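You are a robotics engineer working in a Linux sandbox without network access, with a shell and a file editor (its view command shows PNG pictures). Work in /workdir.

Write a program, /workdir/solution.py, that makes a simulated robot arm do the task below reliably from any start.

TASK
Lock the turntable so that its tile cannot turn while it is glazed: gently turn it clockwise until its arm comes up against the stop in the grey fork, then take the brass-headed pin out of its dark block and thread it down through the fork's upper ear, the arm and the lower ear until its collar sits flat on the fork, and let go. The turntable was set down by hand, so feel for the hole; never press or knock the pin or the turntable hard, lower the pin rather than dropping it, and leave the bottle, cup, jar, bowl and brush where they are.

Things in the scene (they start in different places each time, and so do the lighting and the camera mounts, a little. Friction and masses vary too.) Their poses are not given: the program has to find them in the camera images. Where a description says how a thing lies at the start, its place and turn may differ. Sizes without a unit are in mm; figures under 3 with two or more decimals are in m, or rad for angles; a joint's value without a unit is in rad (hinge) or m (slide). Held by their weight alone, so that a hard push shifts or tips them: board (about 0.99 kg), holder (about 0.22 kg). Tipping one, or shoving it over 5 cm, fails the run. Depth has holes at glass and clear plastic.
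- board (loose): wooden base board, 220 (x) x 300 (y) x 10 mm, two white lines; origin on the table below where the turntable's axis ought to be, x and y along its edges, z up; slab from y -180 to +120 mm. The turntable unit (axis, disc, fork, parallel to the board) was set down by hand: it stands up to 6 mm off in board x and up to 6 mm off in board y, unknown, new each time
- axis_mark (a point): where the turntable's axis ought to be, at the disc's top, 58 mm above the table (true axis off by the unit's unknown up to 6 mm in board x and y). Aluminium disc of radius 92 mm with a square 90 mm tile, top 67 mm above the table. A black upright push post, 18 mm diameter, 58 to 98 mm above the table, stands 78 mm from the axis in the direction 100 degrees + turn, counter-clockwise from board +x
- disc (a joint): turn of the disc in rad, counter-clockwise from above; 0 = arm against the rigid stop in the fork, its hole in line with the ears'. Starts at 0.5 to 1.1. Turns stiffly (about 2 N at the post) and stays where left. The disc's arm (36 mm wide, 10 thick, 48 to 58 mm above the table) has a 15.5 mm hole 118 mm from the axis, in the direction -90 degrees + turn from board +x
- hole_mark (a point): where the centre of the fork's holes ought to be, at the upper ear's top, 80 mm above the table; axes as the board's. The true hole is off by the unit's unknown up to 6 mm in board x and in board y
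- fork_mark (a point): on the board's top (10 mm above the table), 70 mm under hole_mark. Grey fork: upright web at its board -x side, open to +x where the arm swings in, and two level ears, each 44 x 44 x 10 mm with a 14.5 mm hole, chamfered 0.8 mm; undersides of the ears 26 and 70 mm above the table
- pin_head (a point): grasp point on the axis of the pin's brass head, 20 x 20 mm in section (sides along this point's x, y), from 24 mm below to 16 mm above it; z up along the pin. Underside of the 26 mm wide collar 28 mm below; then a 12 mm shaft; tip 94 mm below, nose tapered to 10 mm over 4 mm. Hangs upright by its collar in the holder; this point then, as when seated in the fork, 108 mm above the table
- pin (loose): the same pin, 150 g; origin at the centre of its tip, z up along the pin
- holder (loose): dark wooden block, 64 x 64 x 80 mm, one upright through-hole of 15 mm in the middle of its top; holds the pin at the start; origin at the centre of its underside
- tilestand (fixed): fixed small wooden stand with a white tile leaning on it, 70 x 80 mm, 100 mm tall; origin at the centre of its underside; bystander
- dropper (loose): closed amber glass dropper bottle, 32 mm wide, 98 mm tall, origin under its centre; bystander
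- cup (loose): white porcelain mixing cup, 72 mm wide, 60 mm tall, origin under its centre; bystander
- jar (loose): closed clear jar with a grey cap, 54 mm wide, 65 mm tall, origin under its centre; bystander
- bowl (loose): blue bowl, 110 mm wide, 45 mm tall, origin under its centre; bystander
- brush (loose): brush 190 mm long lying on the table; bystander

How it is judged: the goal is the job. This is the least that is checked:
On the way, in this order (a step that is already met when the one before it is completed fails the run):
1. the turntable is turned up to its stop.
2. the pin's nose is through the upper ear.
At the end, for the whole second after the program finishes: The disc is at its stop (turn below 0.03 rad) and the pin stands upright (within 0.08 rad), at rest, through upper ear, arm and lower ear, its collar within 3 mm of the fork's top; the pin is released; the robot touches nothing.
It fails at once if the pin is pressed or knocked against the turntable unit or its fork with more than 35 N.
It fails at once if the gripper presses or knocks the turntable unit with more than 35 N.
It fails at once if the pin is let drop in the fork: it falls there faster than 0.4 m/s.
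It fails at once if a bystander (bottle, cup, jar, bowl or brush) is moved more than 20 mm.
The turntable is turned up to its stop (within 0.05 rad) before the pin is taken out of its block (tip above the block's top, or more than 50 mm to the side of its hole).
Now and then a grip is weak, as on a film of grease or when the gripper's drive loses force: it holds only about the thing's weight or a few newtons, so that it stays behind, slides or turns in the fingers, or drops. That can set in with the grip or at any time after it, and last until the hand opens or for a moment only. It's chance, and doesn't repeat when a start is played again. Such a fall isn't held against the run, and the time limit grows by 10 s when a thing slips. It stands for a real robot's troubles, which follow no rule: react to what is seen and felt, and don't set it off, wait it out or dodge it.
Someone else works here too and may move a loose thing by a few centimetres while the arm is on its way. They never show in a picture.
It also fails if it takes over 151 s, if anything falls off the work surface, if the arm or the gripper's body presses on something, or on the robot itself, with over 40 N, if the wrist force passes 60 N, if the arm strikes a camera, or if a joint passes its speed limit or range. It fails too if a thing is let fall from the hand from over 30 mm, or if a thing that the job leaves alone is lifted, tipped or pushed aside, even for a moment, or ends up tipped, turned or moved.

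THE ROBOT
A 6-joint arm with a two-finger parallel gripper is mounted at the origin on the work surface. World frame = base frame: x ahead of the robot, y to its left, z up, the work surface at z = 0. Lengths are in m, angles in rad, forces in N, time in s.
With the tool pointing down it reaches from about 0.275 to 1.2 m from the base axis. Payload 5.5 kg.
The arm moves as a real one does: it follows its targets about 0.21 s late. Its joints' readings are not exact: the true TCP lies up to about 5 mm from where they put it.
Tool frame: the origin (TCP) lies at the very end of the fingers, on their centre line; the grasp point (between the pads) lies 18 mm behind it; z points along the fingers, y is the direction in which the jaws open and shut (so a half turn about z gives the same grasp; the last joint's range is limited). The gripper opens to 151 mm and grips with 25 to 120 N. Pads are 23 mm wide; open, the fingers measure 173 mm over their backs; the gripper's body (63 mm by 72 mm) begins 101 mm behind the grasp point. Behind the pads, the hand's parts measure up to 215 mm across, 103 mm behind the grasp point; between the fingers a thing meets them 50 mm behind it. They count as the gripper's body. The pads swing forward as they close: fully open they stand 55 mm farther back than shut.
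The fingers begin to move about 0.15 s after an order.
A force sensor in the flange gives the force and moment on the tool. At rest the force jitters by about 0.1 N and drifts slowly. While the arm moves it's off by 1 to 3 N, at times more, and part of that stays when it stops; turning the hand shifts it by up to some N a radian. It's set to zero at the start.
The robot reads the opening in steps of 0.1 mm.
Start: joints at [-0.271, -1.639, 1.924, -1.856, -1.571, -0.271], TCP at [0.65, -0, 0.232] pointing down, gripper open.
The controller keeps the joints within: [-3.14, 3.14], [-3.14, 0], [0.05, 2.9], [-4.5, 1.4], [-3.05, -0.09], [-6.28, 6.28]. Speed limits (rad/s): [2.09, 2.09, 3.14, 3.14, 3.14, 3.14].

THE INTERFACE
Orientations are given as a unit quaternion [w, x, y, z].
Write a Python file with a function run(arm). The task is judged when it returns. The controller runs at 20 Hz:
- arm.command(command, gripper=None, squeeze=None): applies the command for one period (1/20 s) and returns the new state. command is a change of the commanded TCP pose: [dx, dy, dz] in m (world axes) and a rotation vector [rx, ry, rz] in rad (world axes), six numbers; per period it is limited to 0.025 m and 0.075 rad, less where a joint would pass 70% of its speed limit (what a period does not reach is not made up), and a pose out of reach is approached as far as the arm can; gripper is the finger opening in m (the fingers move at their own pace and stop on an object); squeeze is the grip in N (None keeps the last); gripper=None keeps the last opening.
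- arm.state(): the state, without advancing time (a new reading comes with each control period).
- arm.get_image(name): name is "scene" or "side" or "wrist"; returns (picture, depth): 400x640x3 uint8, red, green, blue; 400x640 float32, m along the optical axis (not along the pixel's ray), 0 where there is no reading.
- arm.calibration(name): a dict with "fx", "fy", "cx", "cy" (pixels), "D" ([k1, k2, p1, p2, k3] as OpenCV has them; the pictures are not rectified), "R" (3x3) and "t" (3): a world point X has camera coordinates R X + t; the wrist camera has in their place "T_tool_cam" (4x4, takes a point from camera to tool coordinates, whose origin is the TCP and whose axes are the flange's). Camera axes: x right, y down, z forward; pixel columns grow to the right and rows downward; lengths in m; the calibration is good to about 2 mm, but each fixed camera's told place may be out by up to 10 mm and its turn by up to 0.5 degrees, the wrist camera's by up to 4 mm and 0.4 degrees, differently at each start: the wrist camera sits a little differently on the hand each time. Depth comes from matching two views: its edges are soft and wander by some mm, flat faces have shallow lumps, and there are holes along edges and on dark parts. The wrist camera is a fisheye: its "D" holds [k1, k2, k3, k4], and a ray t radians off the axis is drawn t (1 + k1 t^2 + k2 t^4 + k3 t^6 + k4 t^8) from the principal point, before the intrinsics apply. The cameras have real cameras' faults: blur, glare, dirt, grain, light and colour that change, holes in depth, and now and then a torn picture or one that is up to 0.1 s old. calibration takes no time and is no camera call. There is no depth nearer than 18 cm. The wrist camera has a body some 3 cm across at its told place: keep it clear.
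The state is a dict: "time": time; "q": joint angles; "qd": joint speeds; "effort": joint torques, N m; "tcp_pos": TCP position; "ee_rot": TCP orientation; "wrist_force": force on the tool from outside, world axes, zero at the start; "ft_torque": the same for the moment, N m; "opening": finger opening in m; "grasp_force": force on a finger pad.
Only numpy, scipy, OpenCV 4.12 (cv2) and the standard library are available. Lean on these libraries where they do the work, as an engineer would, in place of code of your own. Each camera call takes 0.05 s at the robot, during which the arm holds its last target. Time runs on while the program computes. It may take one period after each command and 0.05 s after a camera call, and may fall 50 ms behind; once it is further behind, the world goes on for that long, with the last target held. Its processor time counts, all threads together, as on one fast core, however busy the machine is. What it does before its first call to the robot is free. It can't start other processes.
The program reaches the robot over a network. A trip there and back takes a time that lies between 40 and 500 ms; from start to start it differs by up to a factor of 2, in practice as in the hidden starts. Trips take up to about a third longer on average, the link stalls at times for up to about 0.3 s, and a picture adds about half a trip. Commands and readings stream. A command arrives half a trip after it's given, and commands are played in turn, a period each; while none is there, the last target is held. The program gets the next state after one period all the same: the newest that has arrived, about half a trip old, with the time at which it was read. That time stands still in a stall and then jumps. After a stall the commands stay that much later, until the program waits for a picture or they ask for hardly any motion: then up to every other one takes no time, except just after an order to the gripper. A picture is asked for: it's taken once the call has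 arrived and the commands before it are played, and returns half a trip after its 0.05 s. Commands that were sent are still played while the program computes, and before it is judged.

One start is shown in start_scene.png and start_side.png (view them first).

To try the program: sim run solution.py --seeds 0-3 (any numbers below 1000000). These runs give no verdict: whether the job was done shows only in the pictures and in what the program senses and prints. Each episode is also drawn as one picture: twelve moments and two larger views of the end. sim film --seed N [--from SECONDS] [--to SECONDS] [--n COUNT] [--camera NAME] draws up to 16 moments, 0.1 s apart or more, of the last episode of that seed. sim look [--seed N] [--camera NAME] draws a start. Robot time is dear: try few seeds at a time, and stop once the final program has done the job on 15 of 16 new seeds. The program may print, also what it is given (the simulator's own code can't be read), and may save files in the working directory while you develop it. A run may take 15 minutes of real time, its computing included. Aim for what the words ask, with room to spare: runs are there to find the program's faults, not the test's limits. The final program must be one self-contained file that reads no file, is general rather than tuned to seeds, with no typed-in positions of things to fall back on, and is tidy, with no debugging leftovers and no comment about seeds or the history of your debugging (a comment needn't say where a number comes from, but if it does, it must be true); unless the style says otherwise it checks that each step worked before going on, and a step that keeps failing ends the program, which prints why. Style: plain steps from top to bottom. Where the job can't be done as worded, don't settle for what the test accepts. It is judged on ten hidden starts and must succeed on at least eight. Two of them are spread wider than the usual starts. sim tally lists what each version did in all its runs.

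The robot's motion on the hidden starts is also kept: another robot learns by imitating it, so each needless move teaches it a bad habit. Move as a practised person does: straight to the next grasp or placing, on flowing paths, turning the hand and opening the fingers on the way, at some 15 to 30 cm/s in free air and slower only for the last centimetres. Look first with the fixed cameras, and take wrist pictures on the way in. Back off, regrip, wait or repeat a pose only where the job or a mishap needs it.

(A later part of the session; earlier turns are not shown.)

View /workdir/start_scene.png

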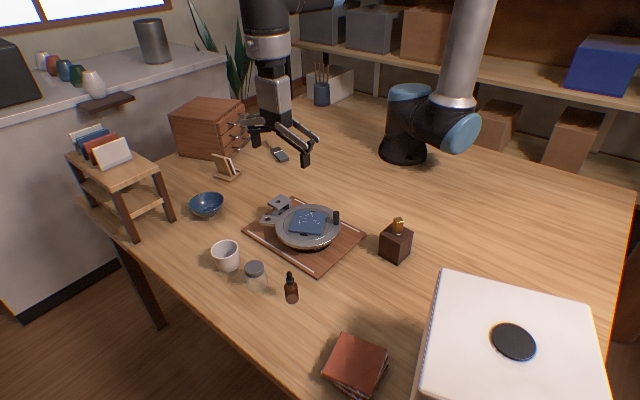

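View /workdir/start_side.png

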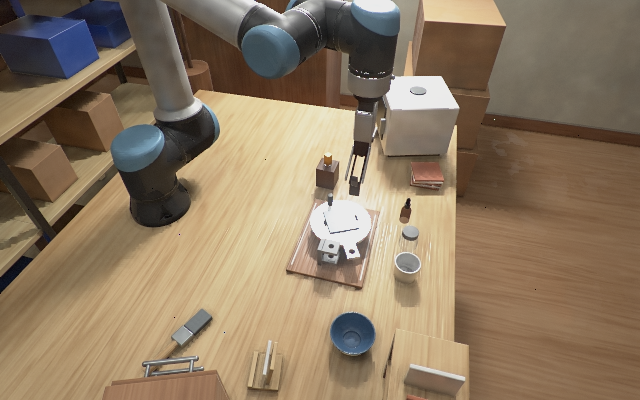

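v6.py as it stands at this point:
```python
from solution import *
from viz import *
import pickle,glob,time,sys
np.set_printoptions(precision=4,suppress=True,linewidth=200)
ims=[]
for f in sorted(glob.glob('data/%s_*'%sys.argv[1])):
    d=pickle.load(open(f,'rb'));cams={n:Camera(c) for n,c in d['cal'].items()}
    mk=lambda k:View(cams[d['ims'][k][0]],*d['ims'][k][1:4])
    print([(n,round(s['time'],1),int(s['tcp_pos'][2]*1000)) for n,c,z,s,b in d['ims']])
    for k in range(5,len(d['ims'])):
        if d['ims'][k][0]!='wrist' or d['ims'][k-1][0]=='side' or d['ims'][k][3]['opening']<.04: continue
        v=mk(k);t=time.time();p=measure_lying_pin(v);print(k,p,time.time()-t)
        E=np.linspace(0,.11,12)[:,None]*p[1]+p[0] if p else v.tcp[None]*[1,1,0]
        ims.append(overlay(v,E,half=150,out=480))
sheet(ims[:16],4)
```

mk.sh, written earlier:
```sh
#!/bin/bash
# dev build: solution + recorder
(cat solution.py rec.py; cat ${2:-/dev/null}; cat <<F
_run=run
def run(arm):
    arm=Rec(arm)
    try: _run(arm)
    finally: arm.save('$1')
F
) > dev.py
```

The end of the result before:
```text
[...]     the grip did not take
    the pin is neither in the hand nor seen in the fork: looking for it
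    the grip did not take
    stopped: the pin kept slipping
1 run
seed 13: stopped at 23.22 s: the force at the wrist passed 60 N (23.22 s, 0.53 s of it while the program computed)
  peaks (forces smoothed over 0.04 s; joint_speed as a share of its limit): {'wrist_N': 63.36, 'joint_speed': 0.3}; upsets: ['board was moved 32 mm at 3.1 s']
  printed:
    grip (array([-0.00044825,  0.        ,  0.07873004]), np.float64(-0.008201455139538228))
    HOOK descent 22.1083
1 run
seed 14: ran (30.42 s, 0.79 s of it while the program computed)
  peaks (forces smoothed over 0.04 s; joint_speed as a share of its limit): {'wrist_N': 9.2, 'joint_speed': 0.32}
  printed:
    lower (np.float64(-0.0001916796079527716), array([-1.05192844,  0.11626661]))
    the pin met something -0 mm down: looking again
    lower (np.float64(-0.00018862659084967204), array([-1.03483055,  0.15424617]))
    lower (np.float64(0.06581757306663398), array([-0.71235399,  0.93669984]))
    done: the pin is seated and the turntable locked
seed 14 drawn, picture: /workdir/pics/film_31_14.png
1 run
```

```bash
cd /workdir; mkdir -p old; cat > v7.py <<'E'
import pickle,glob,numpy as np
np.set_printoptions(precision=2,suppress=True,linewidth=200)
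fs=sorted(glob.glob('data/e_*'));print(len(fs))
L=pickle.load(open(fs[2],'rb'))['log']
for c,s in L[-26:]: print(s['time'],round(c[2]*1000,1),round(s['tcp_pos'][2]*1000,1),s['wrist_force'],round(s['opening']*1000,1),round(s['grasp_force'],1))
L=pickle.load(open(fs[1],'rb'))['log'];p=None
for c,s in L:
    if 25<s['time']<40 and p!=round(s['opening']*1000): p=round(s['opening']*1000);print(s['time'],s['tcp_pos']*1000,s['opening'],s['grasp_force'],s['wrist_force'])
E
python3 v7.py; python3 v6.py e | cut -c1-150 | head -12
```

View /workdir/pics/a.png

```text
4
21.5083 155.4 156.8 [ 4.91  2.32 -1.2 ] 19.1 24.8
21.5083 155.4 156.8 [ 4.91  2.32 -1.2 ] 19.1 24.8
21.8 155.3 156.1 [ 4.58  2.61 -0.92] 19.1 24.8
21.85 154.7 156.0 [ 4.81  2.46 -1.02] 19.1 24.8
21.9 153.5 155.9 [ 4.72  2.36 -1.13] 19.1 24.8
21.95 151.7 155.9 [ 4.59  2.46 -0.96] 19.1 24.8
22.0 149.3 155.9 [ 4.81  2.53 -0.75] 19.1 24.8
22.0583 146.6 155.8 [ 4.81  2.33 -0.96] 19.1 24.8
22.1083 143.8 155.8 [ 5.02  2.41 -1.01] 19.1 24.8
22.15 141.1 155.8 [ 5.21  2.13 -0.83] 19.1 24.8
22.2 138.3 155.7 [ 5.11  2.2  -0.85] 19.1 24.8
22.2333 135.6 155.6 [ 5.18  2.38 -0.92] 19.1 24.8
22.2833 132.8 155.5 [ 4.95  2.55 -0.75] 19.1 24.8
22.3333 130.1 155.4 [ 4.98  2.69 -0.69] 19.1 24.8
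22.4083 127.3 155.2 [ 5.03  2.66 -0.56] 19.1 24.8
22.4667 124.6 154.9 [ 4.89  2.41 -0.61] 19.1 24.8
22.5167 121.8 154.3 [4.55 2.78 0.  ] 19.1 24.8
22.5583 119.1 153.5 [ 4.42  3.08 -0.77] 19.1 24.8
22.6083 116.3 152.1 [ 4.36  2.52 -1.03] 19.1 24.8
22.6583 113.6 150.3 [ 4.46  2.39 -1.4 ] 19.1 24.8
22.7 110.8 148.6 [ 5.57  2.98 -1.81] 19.1 24.8
22.75 108.1 146.3 [ 5.11  3.31 -1.62] 19.1 24.8
22.775 105.3 145.1 [4.84 3.36 0.04] 20.1 0.4
22.8 102.6 143.9 [4.76 3.57 0.47] 20.4 0.0
22.85 99.8 141.4 [4.72 3.25 1.21] 20.5 0.0
22.9167 97.1 137.9 [4.71 2.47 0.55] 12.8 0.0
26.1333 [473.15 181.08 174.6 ] 0.043991999999999996 0.0 [ 0.75 -0.59 -0.02]
28.9083 [476.35 215.08  15.92] 0.037648 0.0 [ 1.27 -1.11  0.73]
29.0 [476.35 215.08  15.87] 0.022983999999999997 0.0 [ 1.37 -0.84  0.7 ]
29.025 [476.35 215.08  15.87] 0.01924 13.39838057756424 [ 0.67 -1.09  7.57]
35.5417 [333.11  56.7    9.07] 0.022359999999999998 1.0392713849432766 [1.07 3.11 1.81]
35.575 [333.23  56.75   9.12] 0.027455999999999998 1.4259198121726513 [1.61 4.01 2.82]
35.625 [333.33  56.76   9.22] 0.035463999999999996 1.3297419575974345 [1.56 3.33 2.81]
35.6917 [333.29  56.73   9.17] 0.04368 0.942719376180321 [1.27 2.66 1.89]
[('scene', 0.4, 232), ('side', 0.9, 232), ('wrist', 1.5, 232), ('wrist', 4.6, 124), ('wrist', 10.1, 159), ('wrist', 15.9, 159), ('wrist', 21.5, 215), 
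5 (array([0.6143, 0.6615, 0.0819]), array([ 0.2639, -0.9531,  0.1481])) 0.914313793182373
7 None 0.7018766403198242
[('scene', 0.6, 232), ('side', 1.3, 232), ('wrist', 2.1, 232), ('wrist', 5.1, 125), ('wrist', 11.5, 159), ('wrist', 18.6, 279), ('scene', 19.8, 279), 
5 (array([0.4704, 0.1958, 0.0246]), array([ 0.0385,  0.9836, -0.1762])) 0.6100051403045654
9 (array([0.4751, 0.1959, 0.0251]), array([ 0.0269,  0.9823, -0.1856])) 0.6978769302368164
10 (array([0.3149, 0.0715, 0.0099]), array([ 0.7607, -0.6457,  0.0657])) 0.7805020809173584
11 (array([0.3161, 0.0721, 0.0099]), array([ 0.7535, -0.6541,  0.0661])) 0.5777544975280762
15 (array([0.316 , 0.0717, 0.0097]), array([ 0.7591, -0.6472,  0.0698])) 0.6126763820648193
16 (array([0.315 , 0.0714, 0.0102]), array([ 0.7681, -0.6371,  0.0637])) 0.6987848281860352
20 (array([0.3157, 0.0719, 0.0095]), array([ 0.7565, -0.65  ,  0.0725])) 0.6915574073791504
21 (array([0.3154, 0.0721, 0.0099]), array([ 0.7588, -0.6484,  0.0612])) 0.6449618339538574
```

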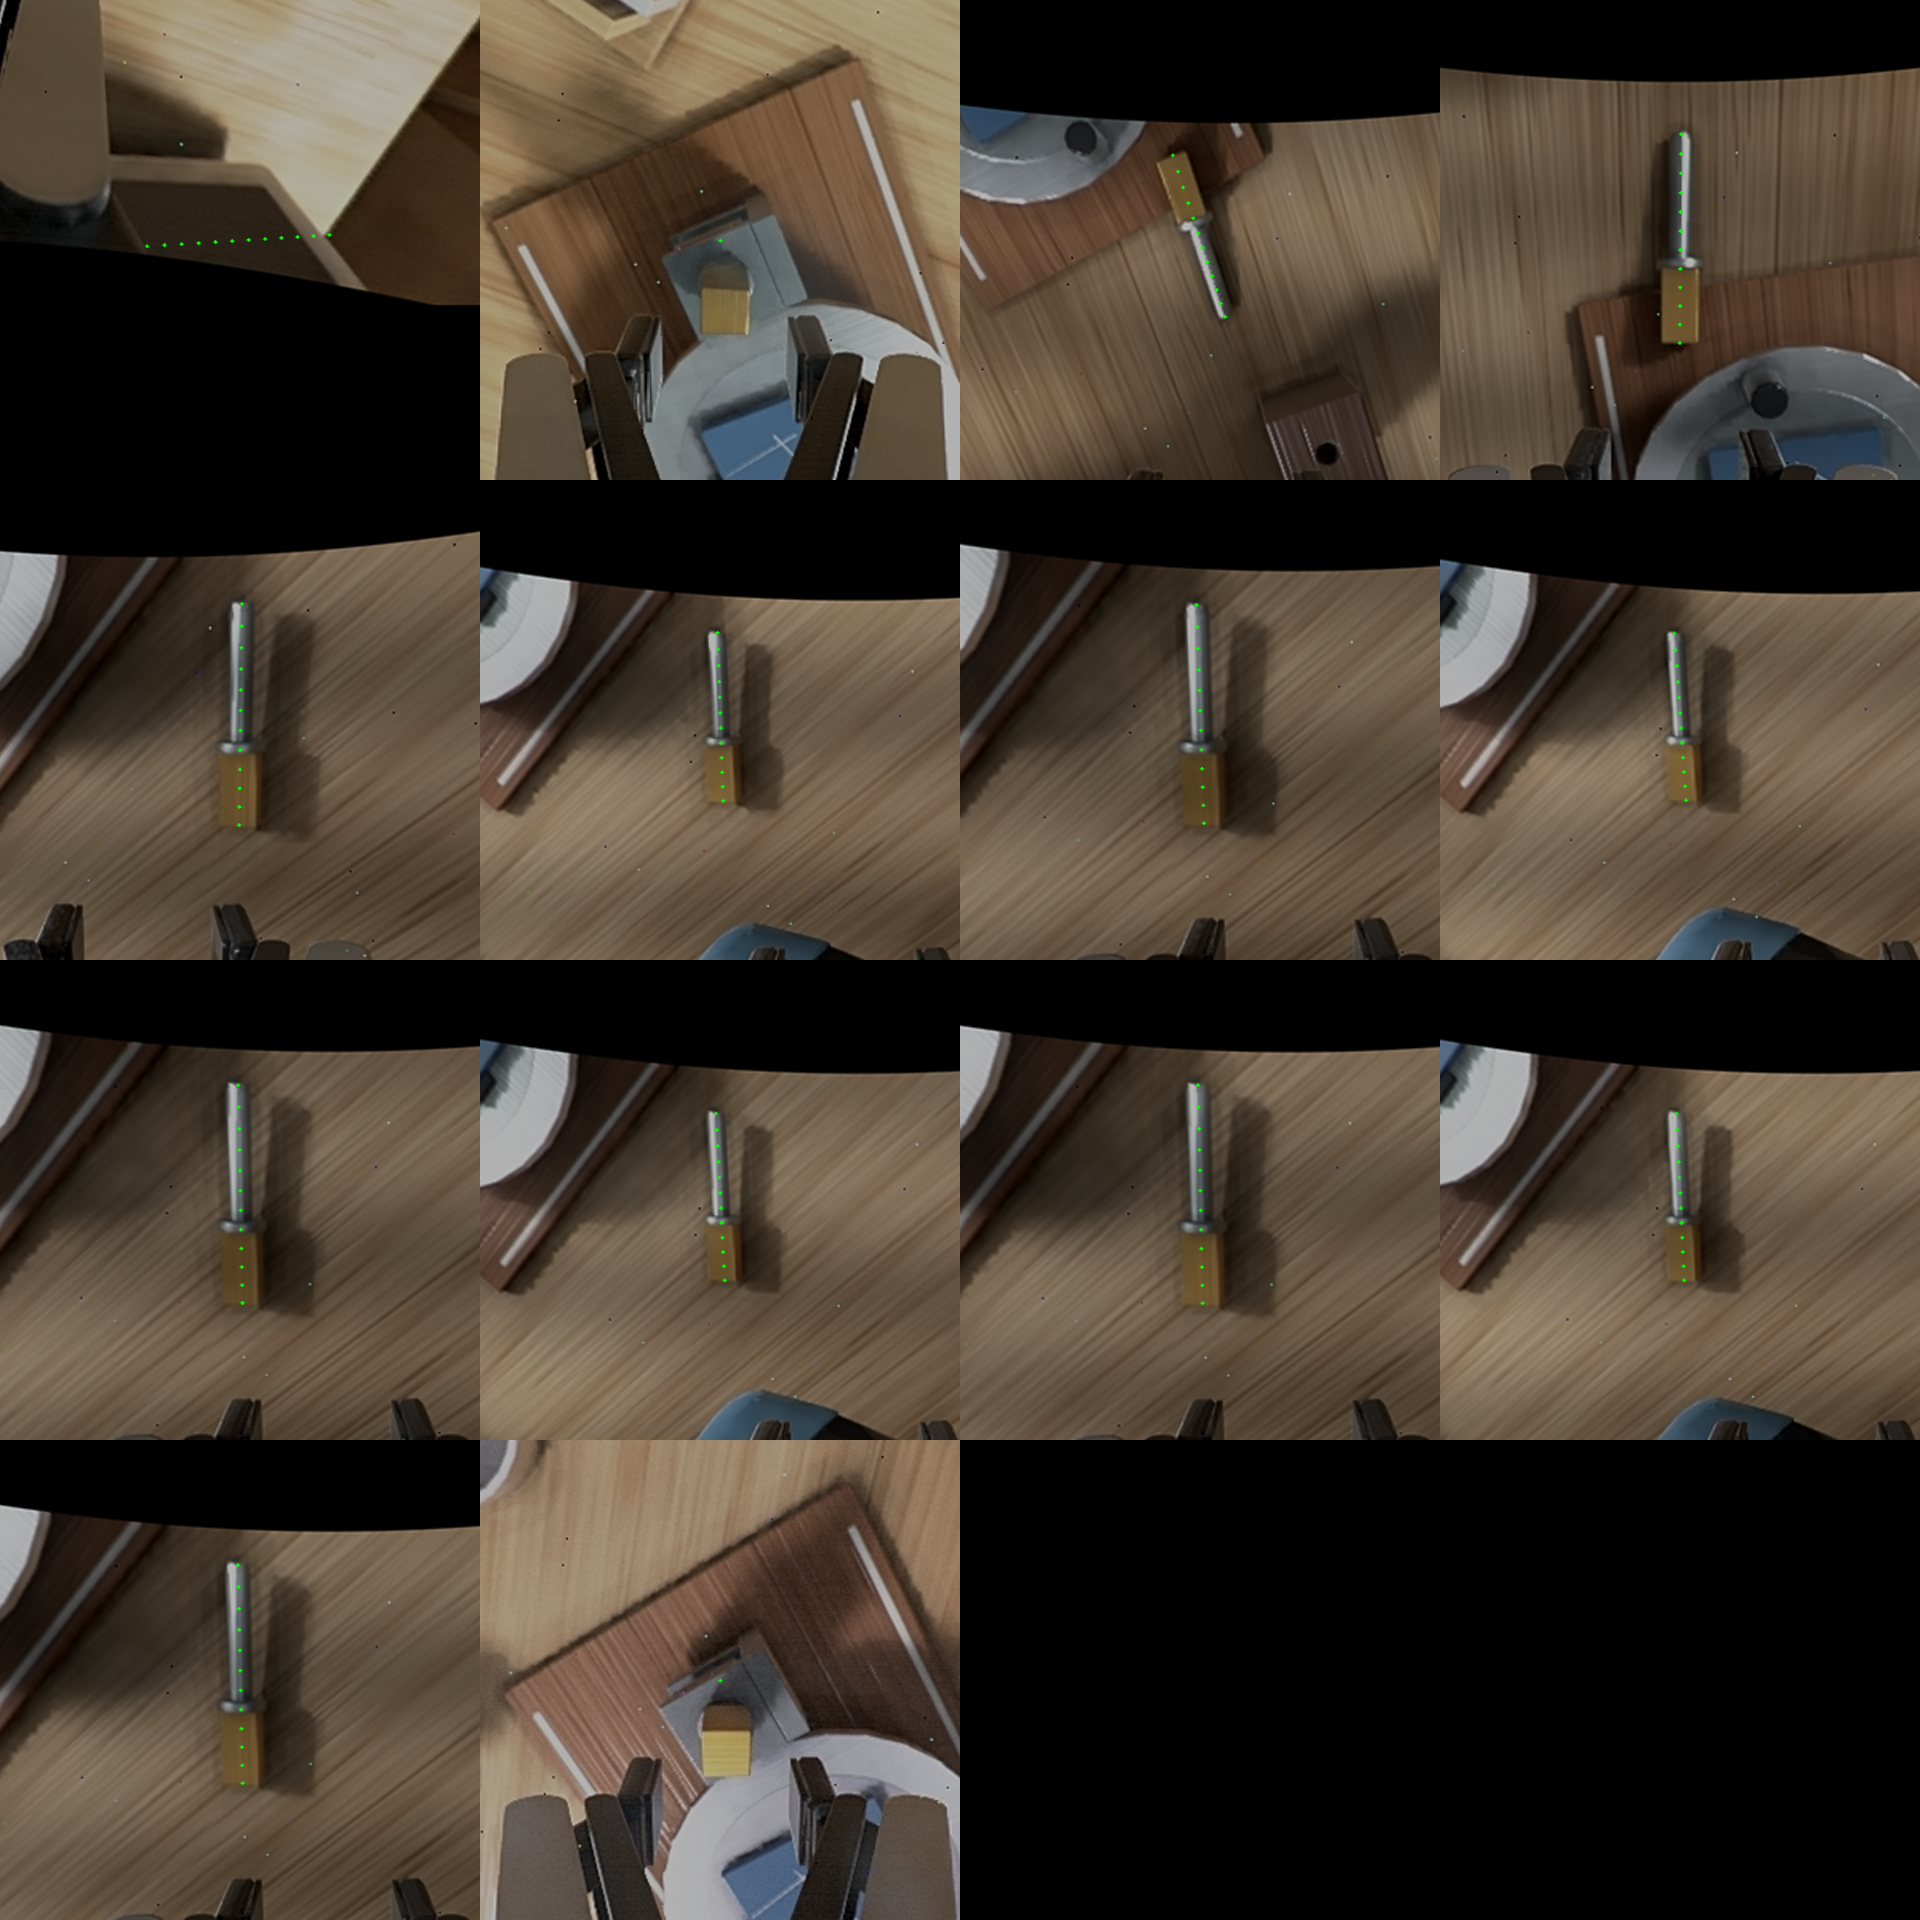

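```bash
cd /workdir; cat > v7.py <<'E'
import pickle,glob,numpy as np
from scipy.spatial.transform import Rotation as R
np.set_printoptions(precision=2,suppress=True,linewidth=200)
fs=sorted(glob.glob('data/e_*'))
L=pickle.load(open(fs[1],'rb'))['log']
for c,s in L[::2]:
    if 39<s['time']<46: print(s['time'],c*1000,s['tcp_pos']*1000,round(s['opening']*1000,1),round(s['grasp_force'],1),s['q'],R.from_quat(s['ee_rot'],scalar_first=True).apply([0,0,1]))
E
python3 v7.py
cat > h.py <<'E'
def let_go(robot,table):
    def rep(t): print(t,round(robot.state['opening']*1000,2),round(robot.state['grasp_force'],1),robot.state['wrist_force'].round(1),round(robot.state['tcp_pos'][2]*1000,1))
    robot.glide((robot.pos+.004*UP,robot.rot,SLOW));robot.hold(16);rep('free')
    for o in (.018,.0187,.019,.0192,.0194,.0196):
        robot.hold(20,gripper=o);rep(o)
    robot.hold(10,gripper=.0193)
    for i in range(16):
        robot.glide((robot.pos-.0005*UP,robot.rot,SLOW));rep('push')
    robot.hold(10);robot.glide((robot.pos+.008*UP,robot.rot,SLOW));robot.hold(20,gripper=0);rep('full')
    for i in range(30):
        robot.glide((robot.pos-.0005*UP,robot.rot,SLOW));rep('push')
        if robot.state['wrist_force'][2]>42: break
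    robot.hold(8,gripper=.044)
    return True
E
./mk.sh f h.py; sim run dev.py --seeds 5
```

```text
39.225 [349.82 336.01 158.81] [310.53  87.66 160.35] 44.0 0.0 [-0.8  -2.63  2.52 -1.46 -1.29  6.2 ] [ 0.2   0.19 -0.96]
39.3417 [352.6  332.31 152.96] [310.53  87.65 160.35] 44.0 0.0 [-0.8  -2.63  2.52 -1.46 -1.29  6.2 ] [ 0.2   0.19 -0.96]
39.4167 [357.21 326.19 143.29] [310.53  87.66 160.35] 44.0 0.0 [-0.8  -2.63  2.52 -1.46 -1.29  6.2 ] [ 0.2   0.19 -0.96]
39.5083 [361.96 319.9  133.35] [310.53  87.66 160.35] 44.0 0.0 [-0.8  -2.63  2.52 -1.46 -1.29  6.2 ] [ 0.2   0.19 -0.96]
39.6333 [366.37 314.04 123.9 ] [310.53  87.66 160.35] 44.0 0.0 [-0.8  -2.63  2.52 -1.46 -1.29  6.2 ] [ 0.2   0.19 -0.96]
39.725 [369.66 309.67 113.81] [310.51  87.62 160.3 ] 44.0 0.0 [-0.8  -2.63  2.52 -1.46 -1.29  6.2 ] [ 0.2   0.19 -0.96]
39.8417 [370.73 308.26 102.42] [310.92  86.98 159.51] 44.0 0.0 [-0.79 -2.62  2.52 -1.47 -1.3   6.21] [ 0.19  0.19 -0.96]
39.9333 [370.46 308.62  90.27] [311.23  84.43 157.1 ] 44.0 0.0 [-0.77 -2.6   2.52 -1.5  -1.31  6.24] [ 0.18  0.18 -0.97]
40.0 [370.31 308.81  78.18] [310.54  79.73 153.64] 44.0 0.0 [-0.75 -2.58  2.52 -1.52 -1.33  6.26] [ 0.17  0.17 -0.97]
40.1333 [370.31 308.81  66.18] [306.98  63.65 143.37] 44.0 0.0 [-0.72 -2.54  2.53 -1.57 -1.38  6.27] [ 0.13  0.14 -0.98]
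40.225 [370.31 308.81  54.18] [303.72  50.06 135.18] 44.0 0.0 [-0.7  -2.51  2.53 -1.6  -1.42  6.28] [ 0.1   0.11 -0.99]
40.2917 [370.31 308.81  42.18] [301.2   40.02 128.96] 44.0 0.0 [-0.69 -2.49  2.54 -1.63 -1.45  6.28] [ 0.08  0.09 -0.99]
40.4417 [370.31 308.81  30.93] [297.94  24.27 113.88] 44.0 0.0 [-0.68 -2.45  2.55 -1.68 -1.49  6.28] [ 0.05  0.06 -1.  ]
40.5417 [370.31 308.81  23.01] [297.08  19.87 102.66] 44.0 0.0 [-0.68 -2.43  2.57 -1.71 -1.5   6.28] [ 0.04  0.06 -1.  ]
40.6333 [370.31 308.81  18.68] [296.65  18.1   91.97] 44.0 0.0 [-0.67 -2.42  2.59 -1.73 -1.51  6.28] [ 0.04  0.05 -1.  ]
40.7417 [370.31 308.81  15.23] [296.39  17.23  79.09] 44.0 0.0 [-0.67 -2.42  2.61 -1.76 -1.51  6.28] [ 0.04  0.05 -1.  ]
40.8083 [370.31 308.81  11.28] [296.32  16.98  71.13] 44.0 0.0 [-0.67 -2.41  2.62 -1.78 -1.51  6.28] [ 0.04  0.05 -1.  ]
40.9333 [370.31 308.81   7.66] [296.27  16.76  56.15] 44.0 0.0 [-0.67 -2.4   2.65 -1.82 -1.51  6.28] [ 0.03  0.05 -1.  ]
40.975 [370.31 308.81   5.7 ] [296.25  16.74  51.19] 44.0 0.0 [-0.67 -2.39  2.65 -1.83 -1.51  6.28] [ 0.03  0.05 -1.  ]
41.075 [370.31 308.81   5.54] [296.19  16.74  39.93] 44.0 0.0 [-0.67 -2.38  2.67 -1.86 -1.51  6.28] [ 0.03  0.05 -1.  ]
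41.25 [370.31 308.81   5.81] [295.99  16.87  25.76] 44.0 0.0 [-0.67 -2.37  2.7  -1.9  -1.51  6.28] [ 0.03  0.05 -1.  ]
41.3 [370.31 308.81   5.84] [295.98  16.88  23.06] 44.0 0.0 [-0.67 -2.36  2.7  -1.9  -1.51  6.28] [ 0.03  0.05 -1.  ]
41.3917 [370.31 308.81   5.84] [295.98  16.88  18.84] 44.0 0.0 [-0.67 -2.36  2.71 -1.92 -1.51  6.28] [ 0.03  0.05 -1.  ]
41.5417 [370.31 308.81   5.84] [295.97  16.87  12.72] 44.0 0.0 [-0.67 -2.35  2.72 -1.93 -1.51  6.28] [ 0.03  0.05 -1.  ]
41.6083 [370.31 308.81   5.84] [295.95  16.9   10.42] 44.0 0.0 [-0.67 -2.35  2.72 -1.94 -1.51  6.28] [ 0.03  0.05 -1.  ]
41.7417 [370.31 308.81   5.84] [295.89  16.94   7.53] 44.0 0.0 [-0.67 -2.34  2.73 -1.95 -1.51  6.28] [ 0.03  0.05 -1.  ]
41.85 [370.31 308.81   5.84] [295.91  16.92   6.68] 44.0 0.0 [-0.67 -2.34  2.73 -1.95 -1.51  6.28] [ 0.03  0.05 -1.  ]
41.9417 [370.31 308.81   5.84] [295.92  16.91   6.4 ] 41.4 0.0 [-0.67 -2.34  2.73 -1.95 -1.51  6.28] [ 0.03  0.05 -1.  ]
42.0417 [370.31 308.81   5.84] [295.93  16.9    6.27] 25.7 0.0 [-0.67 -2.34  2.73 -1.95 -1.51  6.28] [ 0.03  0.05 -1.  ]
42.1333 [370.31 308.81   5.84] [295.94  16.9    6.22] 11.0 0.0 [-0.67 -2.34  2.73 -1.95 -1.51  6.28] [ 0.03  0.05 -1.  ]
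42.2417 [370.31 308.81   5.84] [295.94  16.9    6.2 ] 0.0 0.0 [-0.67 -2.34  2.73 -1.95 -1.51  6.28] [ 0.03  0.05 -1.  ]
42.35 [370.31 308.81   5.84] [295.94  16.9    6.19] 0.0 0.0 [-0.67 -2.34  2.73 -1.95 -1.51  6.28] [ 0.03  0.05 -1.  ]
42.425 [370.31 308.81   5.84] [295.94  16.9    6.19] 0.0 0.0 [-0.67 -2.34  2.73 -1.95 -1.51  6.28] [ 0.03  0.05 -1.  ]
42.5083 [370.31 308.81   5.84] [295.94  16.9    6.18] 0.0 0.0 [-0.67 -2.34  2.73 -1.95 -1.51  6.28] [ 0.03  0.05 -1.  ]
42.6083 [370.31 308.81   8.69] [295.94  16.9    6.19] 0.0 0.0 [-0.67 -2.34  2.73 -1.95 -1.51  6.28] [ 0.03  0.05 -1.  ]
42.75 [370.31 308.81  21.12] [295.94  16.9    6.18] 0.0 0.0 [-0.67 -2.34  2.73 -1.95 -1.51  6.28] [ 0.03  0.05 -1.  ]
42.8167 [370.31 308.81  41.68] [295.94  16.9    6.18] 0.0 0.0 [-0.67 -2.34  2.73 -1.95 -1.51  6.28] [ 0.03  0.05 -1.  ]
42.9083 [370.31 308.81  62.84] [295.94  16.9    6.18] 10.3 0.0 [-0.67 -2.34  2.73 -1.95 -1.51  6.28] [ 0.03  0.05 -1.  ]
43.0167 [370.31 308.81  82.84] [295.94  16.9    6.18] 27.7 0.0 [-0.67 -2.34  2.73 -1.95 -1.51  6.28] [ 0.03  0.05 -1.  ]
43.1 [370.31 308.81 102.84] [295.94  16.9    6.18] 41.0 0.0 [-0.67 -2.34  2.73 -1.95 -1.51  6.28] [ 0.03  0.05 -1.  ]
43.2 [370.31 308.81 122.84] [295.85  16.97   6.67] 44.0 0.0 [-0.67 -2.34  2.73 -1.95 -1.51  6.28] [ 0.03  0.05 -1.  ]
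43.325 [370.31 308.81 142.84] [295.76  17.03  12.78] 44.0 0.0 [-0.67 -2.35  2.72 -1.93 -1.51  6.28] [ 0.03  0.05 -1.  ]
43.4083 [368.9  308.62 162.98] [295.9   16.92  22.47] 44.0 0.0 [-0.67 -2.36  2.7  -1.91 -1.51  6.28] [ 0.03  0.05 -1.  ]
43.5083 [361.44 307.57 183.77] [296.27  16.63  38.9 ] 44.0 0.0 [-0.67 -2.38  2.67 -1.86 -1.51  6.28] [ 0.03  0.05 -1.  ]
43.6417 [347.5  305.61 205.23] [296.6   16.38  64.13] 44.0 0.0 [-0.67 -2.4   2.63 -1.8  -1.51  6.28] [ 0.03  0.05 -1.  ]
43.7333 [332.07 303.43 226.85] [296.65  16.33  82.15] 44.0 0.0 [-0.67 -2.41  2.6  -1.76 -1.51  6.28] [ 0.03  0.05 -1.  ]
43.825 [317.53 301.39 248.38] [296.65  16.34 100.37] 44.0 0.0 [-0.67 -2.42  2.57 -1.72 -1.51  6.28] [ 0.03  0.05 -1.  ]
43.9333 [304.12 299.5  268.35] [296.57  16.34 121.98] 44.0 0.0 [-0.67 -2.43  2.54 -1.67 -1.51  6.28] [ 0.03  0.05 -1.  ]
44.0417 [296.27 298.4  280.03] [295.95  16.25 142.94] 44.0 0.0 [-0.68 -2.44  2.5  -1.63 -1.51  6.28] [ 0.03  0.05 -1.  ]
44.1333 [295.22 298.25 281.59] [293.31  15.91 159.66] 44.0 0.0 [-0.68 -2.45  2.47 -1.59 -1.51  6.27] [ 0.03  0.05 -1.  ]
44.2333 [296.29 298.4  280.  ] [286.29  14.53 179.25] 44.0 0.0 [-0.71 -2.47  2.44 -1.53 -1.51  6.24] [ 0.03  0.05 -1.  ]
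44.3417 [296.43 298.42 279.8 ] [274.13  12.05 201.87] 44.0 0.0 [-0.76 -2.51  2.41 -1.46 -1.51  6.19] [ 0.03  0.05 -1.  ]
44.4417 [296.43 298.42 279.8 ] [260.7    9.45 223.28] 44.0 0.0 [-0.82 -2.54  2.37 -1.39 -1.51  6.13] [ 0.03  0.05 -1.  ]
44.55 [296.43 298.42 279.8 ] [245.7    6.86 245.96] 44.0 0.0 [-0.9  -2.58  2.33 -1.31 -1.51  6.05] [ 0.03  0.05 -1.  ]
44.6333 [296.43 298.42 279.8 ] [235.74   5.6  260.75] 44.0 0.0 [-0.96 -2.61  2.31 -1.25 -1.51  5.99] [ 0.03  0.05 -1.  ]
44.6667 [296.43 298.42 279.8 ] [232.56   5.37 265.43] 44.0 0.0 [-0.98 -2.61  2.3  -1.23 -1.52  5.97] [ 0.03  0.05 -1.  ]
44.8417 [296.43 298.42 279.8 ] [224.12   5.74 277.58] 44.0 0.0 [-1.04 -2.63  2.28 -1.19 -1.52  5.92] [ 0.03  0.05 -1.  ]
44.9417 [296.43 298.42 279.8 ] [222.87   6.13 279.17] 44.0 0.0 [-1.04 -2.64  2.27 -1.18 -1.52  5.91] [ 0.03  0.05 -1.  ]
45.0417 [296.43 298.42 279.8 ] [222.38   6.35 279.75] 44.0 0.0 [-1.05 -2.64  2.27 -1.18 -1.52  5.91] [ 0.03  0.05 -1.  ]
45.1333 [296.43 298.42 279.8 ] [222.22   6.41 279.98] 44.0 0.0 [-1.05 -2.64  2.27 -1.18 -1.52  5.91] [ 0.03  0.05 -1.  ]
45.2333 [296.43 298.42 279.8 ] [222.12   6.48 280.07] 44.0 0.0 [-1.05 -2.64  2.27 -1.18 -1.52  5.91] [ 0.03  0.05 -1.  ]
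45.3417 [296.43 298.42 279.8 ] [222.08   6.5  280.12] 44.0 0.0 [-1.05 -2.64  2.27 -1.18 -1.52  5.91] [ 0.03  0.05 -1.  ]
45.4333 [296.43 298.42 279.8 ] [222.06   6.5  280.13] 44.0 0.0 [-1.05 -2.64  2.27 -1.18 -1.52  5.91] [ 0.03  0.05 -1.  ]
45.5333 [296.43 298.42 279.8 ] [222.06   6.5  280.14] 44.0 0.0 [-1.05 -2.64  2.27 -1.18 -1.52  5.91] [ 0.03  0.05 -1.  ]
45.6417 [296.43 298.42 279.8 ] [222.06   6.51 280.14] 44.0 0.0 [-1.05 -2.64  2.27 -1.18 -1.52  5.91] [ 0.03  0.05 -1.  ]
45.675 [296.43 298.42 279.8 ] [222.06   6.5  280.15] 44.0 0.0 [-1.05 -2.64  2.27 -1.18 -1.52  5.91] [ 0.03  0.05 -1.  ]
seed 5: stopped at 44.71 s: the force at the wrist passed 60 N (44.71 s, 0.54 s of it while the program computed)
  peaks (forces smoothed over 0.04 s; joint_speed as a share of its limit): {'wrist_N': 60.05, 'joint_speed': 0.33}
  printed:
    free 19.24 24.8 [ 4.9 -4.  -1.3] 95.7
    0.018 19.24 24.8 [ 4.8 -3.9 -1.6] 95.7
    0.0187 19.24 24.8 [ 4.8 -3.8 -1.6] 95.7
    0.019 19.24 24.8 [ 4.7 -3.9 -1.7] 95.7
    0.0192 19.34 20.6 [ 4.6 -3.9 -1.7] 95.7
    0.0194 19.45 15.5 [ 4.9 -4.1 -1.4] 95.7
    0.0196 19.66 10.3 [ 4.7 -4.  -1.4] 95.7
    push 19.66 11.3 [ 4.5 -3.9 -1.7] 95.7
    push 19.66 11.3 [ 4.3 -4.  -1.5] 95.2
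    push 19.66 11.3 [ 4.3 -4.1 -1.7] 94.7
    push 19.66 11.3 [ 3.6 -4.1 -1.6] 94.2
    push 19.66 11.3 [ 4.1 -4.2 -1.4] 93.7
    push 19.66 11.3 [ 4.4 -3.7 -1.4] 93.2
    push 19.66 11.3 [ 4.7 -3.8 -1.8] 92.7
    push 19.66 11.3 [ 4.4 -3.7 -1.4] 92.2
    push 19.66 11.3 [ 4.1 -3.9 -1.6] 91.8
    push 19.66 12.1 [ 3.4 -3.3  3.8] 91.6
    push 19.66 12.8 [ 2.2 -3.   9. ] 91.4
    push 19.66 13.6 [ 1.6 -2.4 13.9] 91.3
    push 19.66 14.4 [ 1.1 -2.1 19.4] 91.2
    push 19.66 15.1 [ 0.5 -1.4 24.6] 91.0
    push 19.66 15.6 [ 0.2 -0.6 29.3] 90.9
    push 19.66 16.1 [-1.1 -0.6 32.8] 90.6
    full 19.14 25.8 [ 4.7 -3.1 -2.2] 95.7
    push 19.14 25.8 [ 4.8 -3.1 -2. ] 95.7
    push 19.14 25.8 [ 4.4 -4.  -2. ] 95.2
    push 19.14 25.8 [ 4.3 -3.7 -2.2] 94.8
    push 19.14 25.8 [ 4.3 -3.8 -1.8] 94.2
    push 19.14 25.8 [ 4.  -4.  -1.8] 93.7
    push 19.14 25.8 [ 4.1 -3.9 -1.6] 93.3
    push 19.14 25.8 [ 4.  -3.6 -1.7] 92.8
    push 19.14 25.8 [ 4.  -3.4 -1.4] 92.2
    push 19.14 25.8 [ 3.8 -4.1 -1.5] 91.7
    push 19.14 25.8 [ 4.1 -3.7 -1.1] 91.2
    push 19.24 26.3 [ 3.5 -3.5  3. ] 91.0
    push 19.24 27.1 [ 2.9 -3.   7.7] 90.8
    push 19.24 27.8 [ 2.  -2.3 12.8] 90.7
    push 19.24 28.6 [ 0.9 -1.7 17.5] 90.5
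    push 19.24 29.5 [-0.2 -1.4 23.5] 90.4
    push 19.24 30.2 [-1.5 -0.6 28.1] 90.2
    push 19.24 31.0 [-1.9  0.1 33.4] 90.1
    push 19.24 32.0 [-5.2  1.5 41.4] 89.9
    push 19.24 33.0 [-8.6  3.2 50.1] 89.8
seed 5 drawn, picture: /workdir/pics/film_32_5.png
1 run
```

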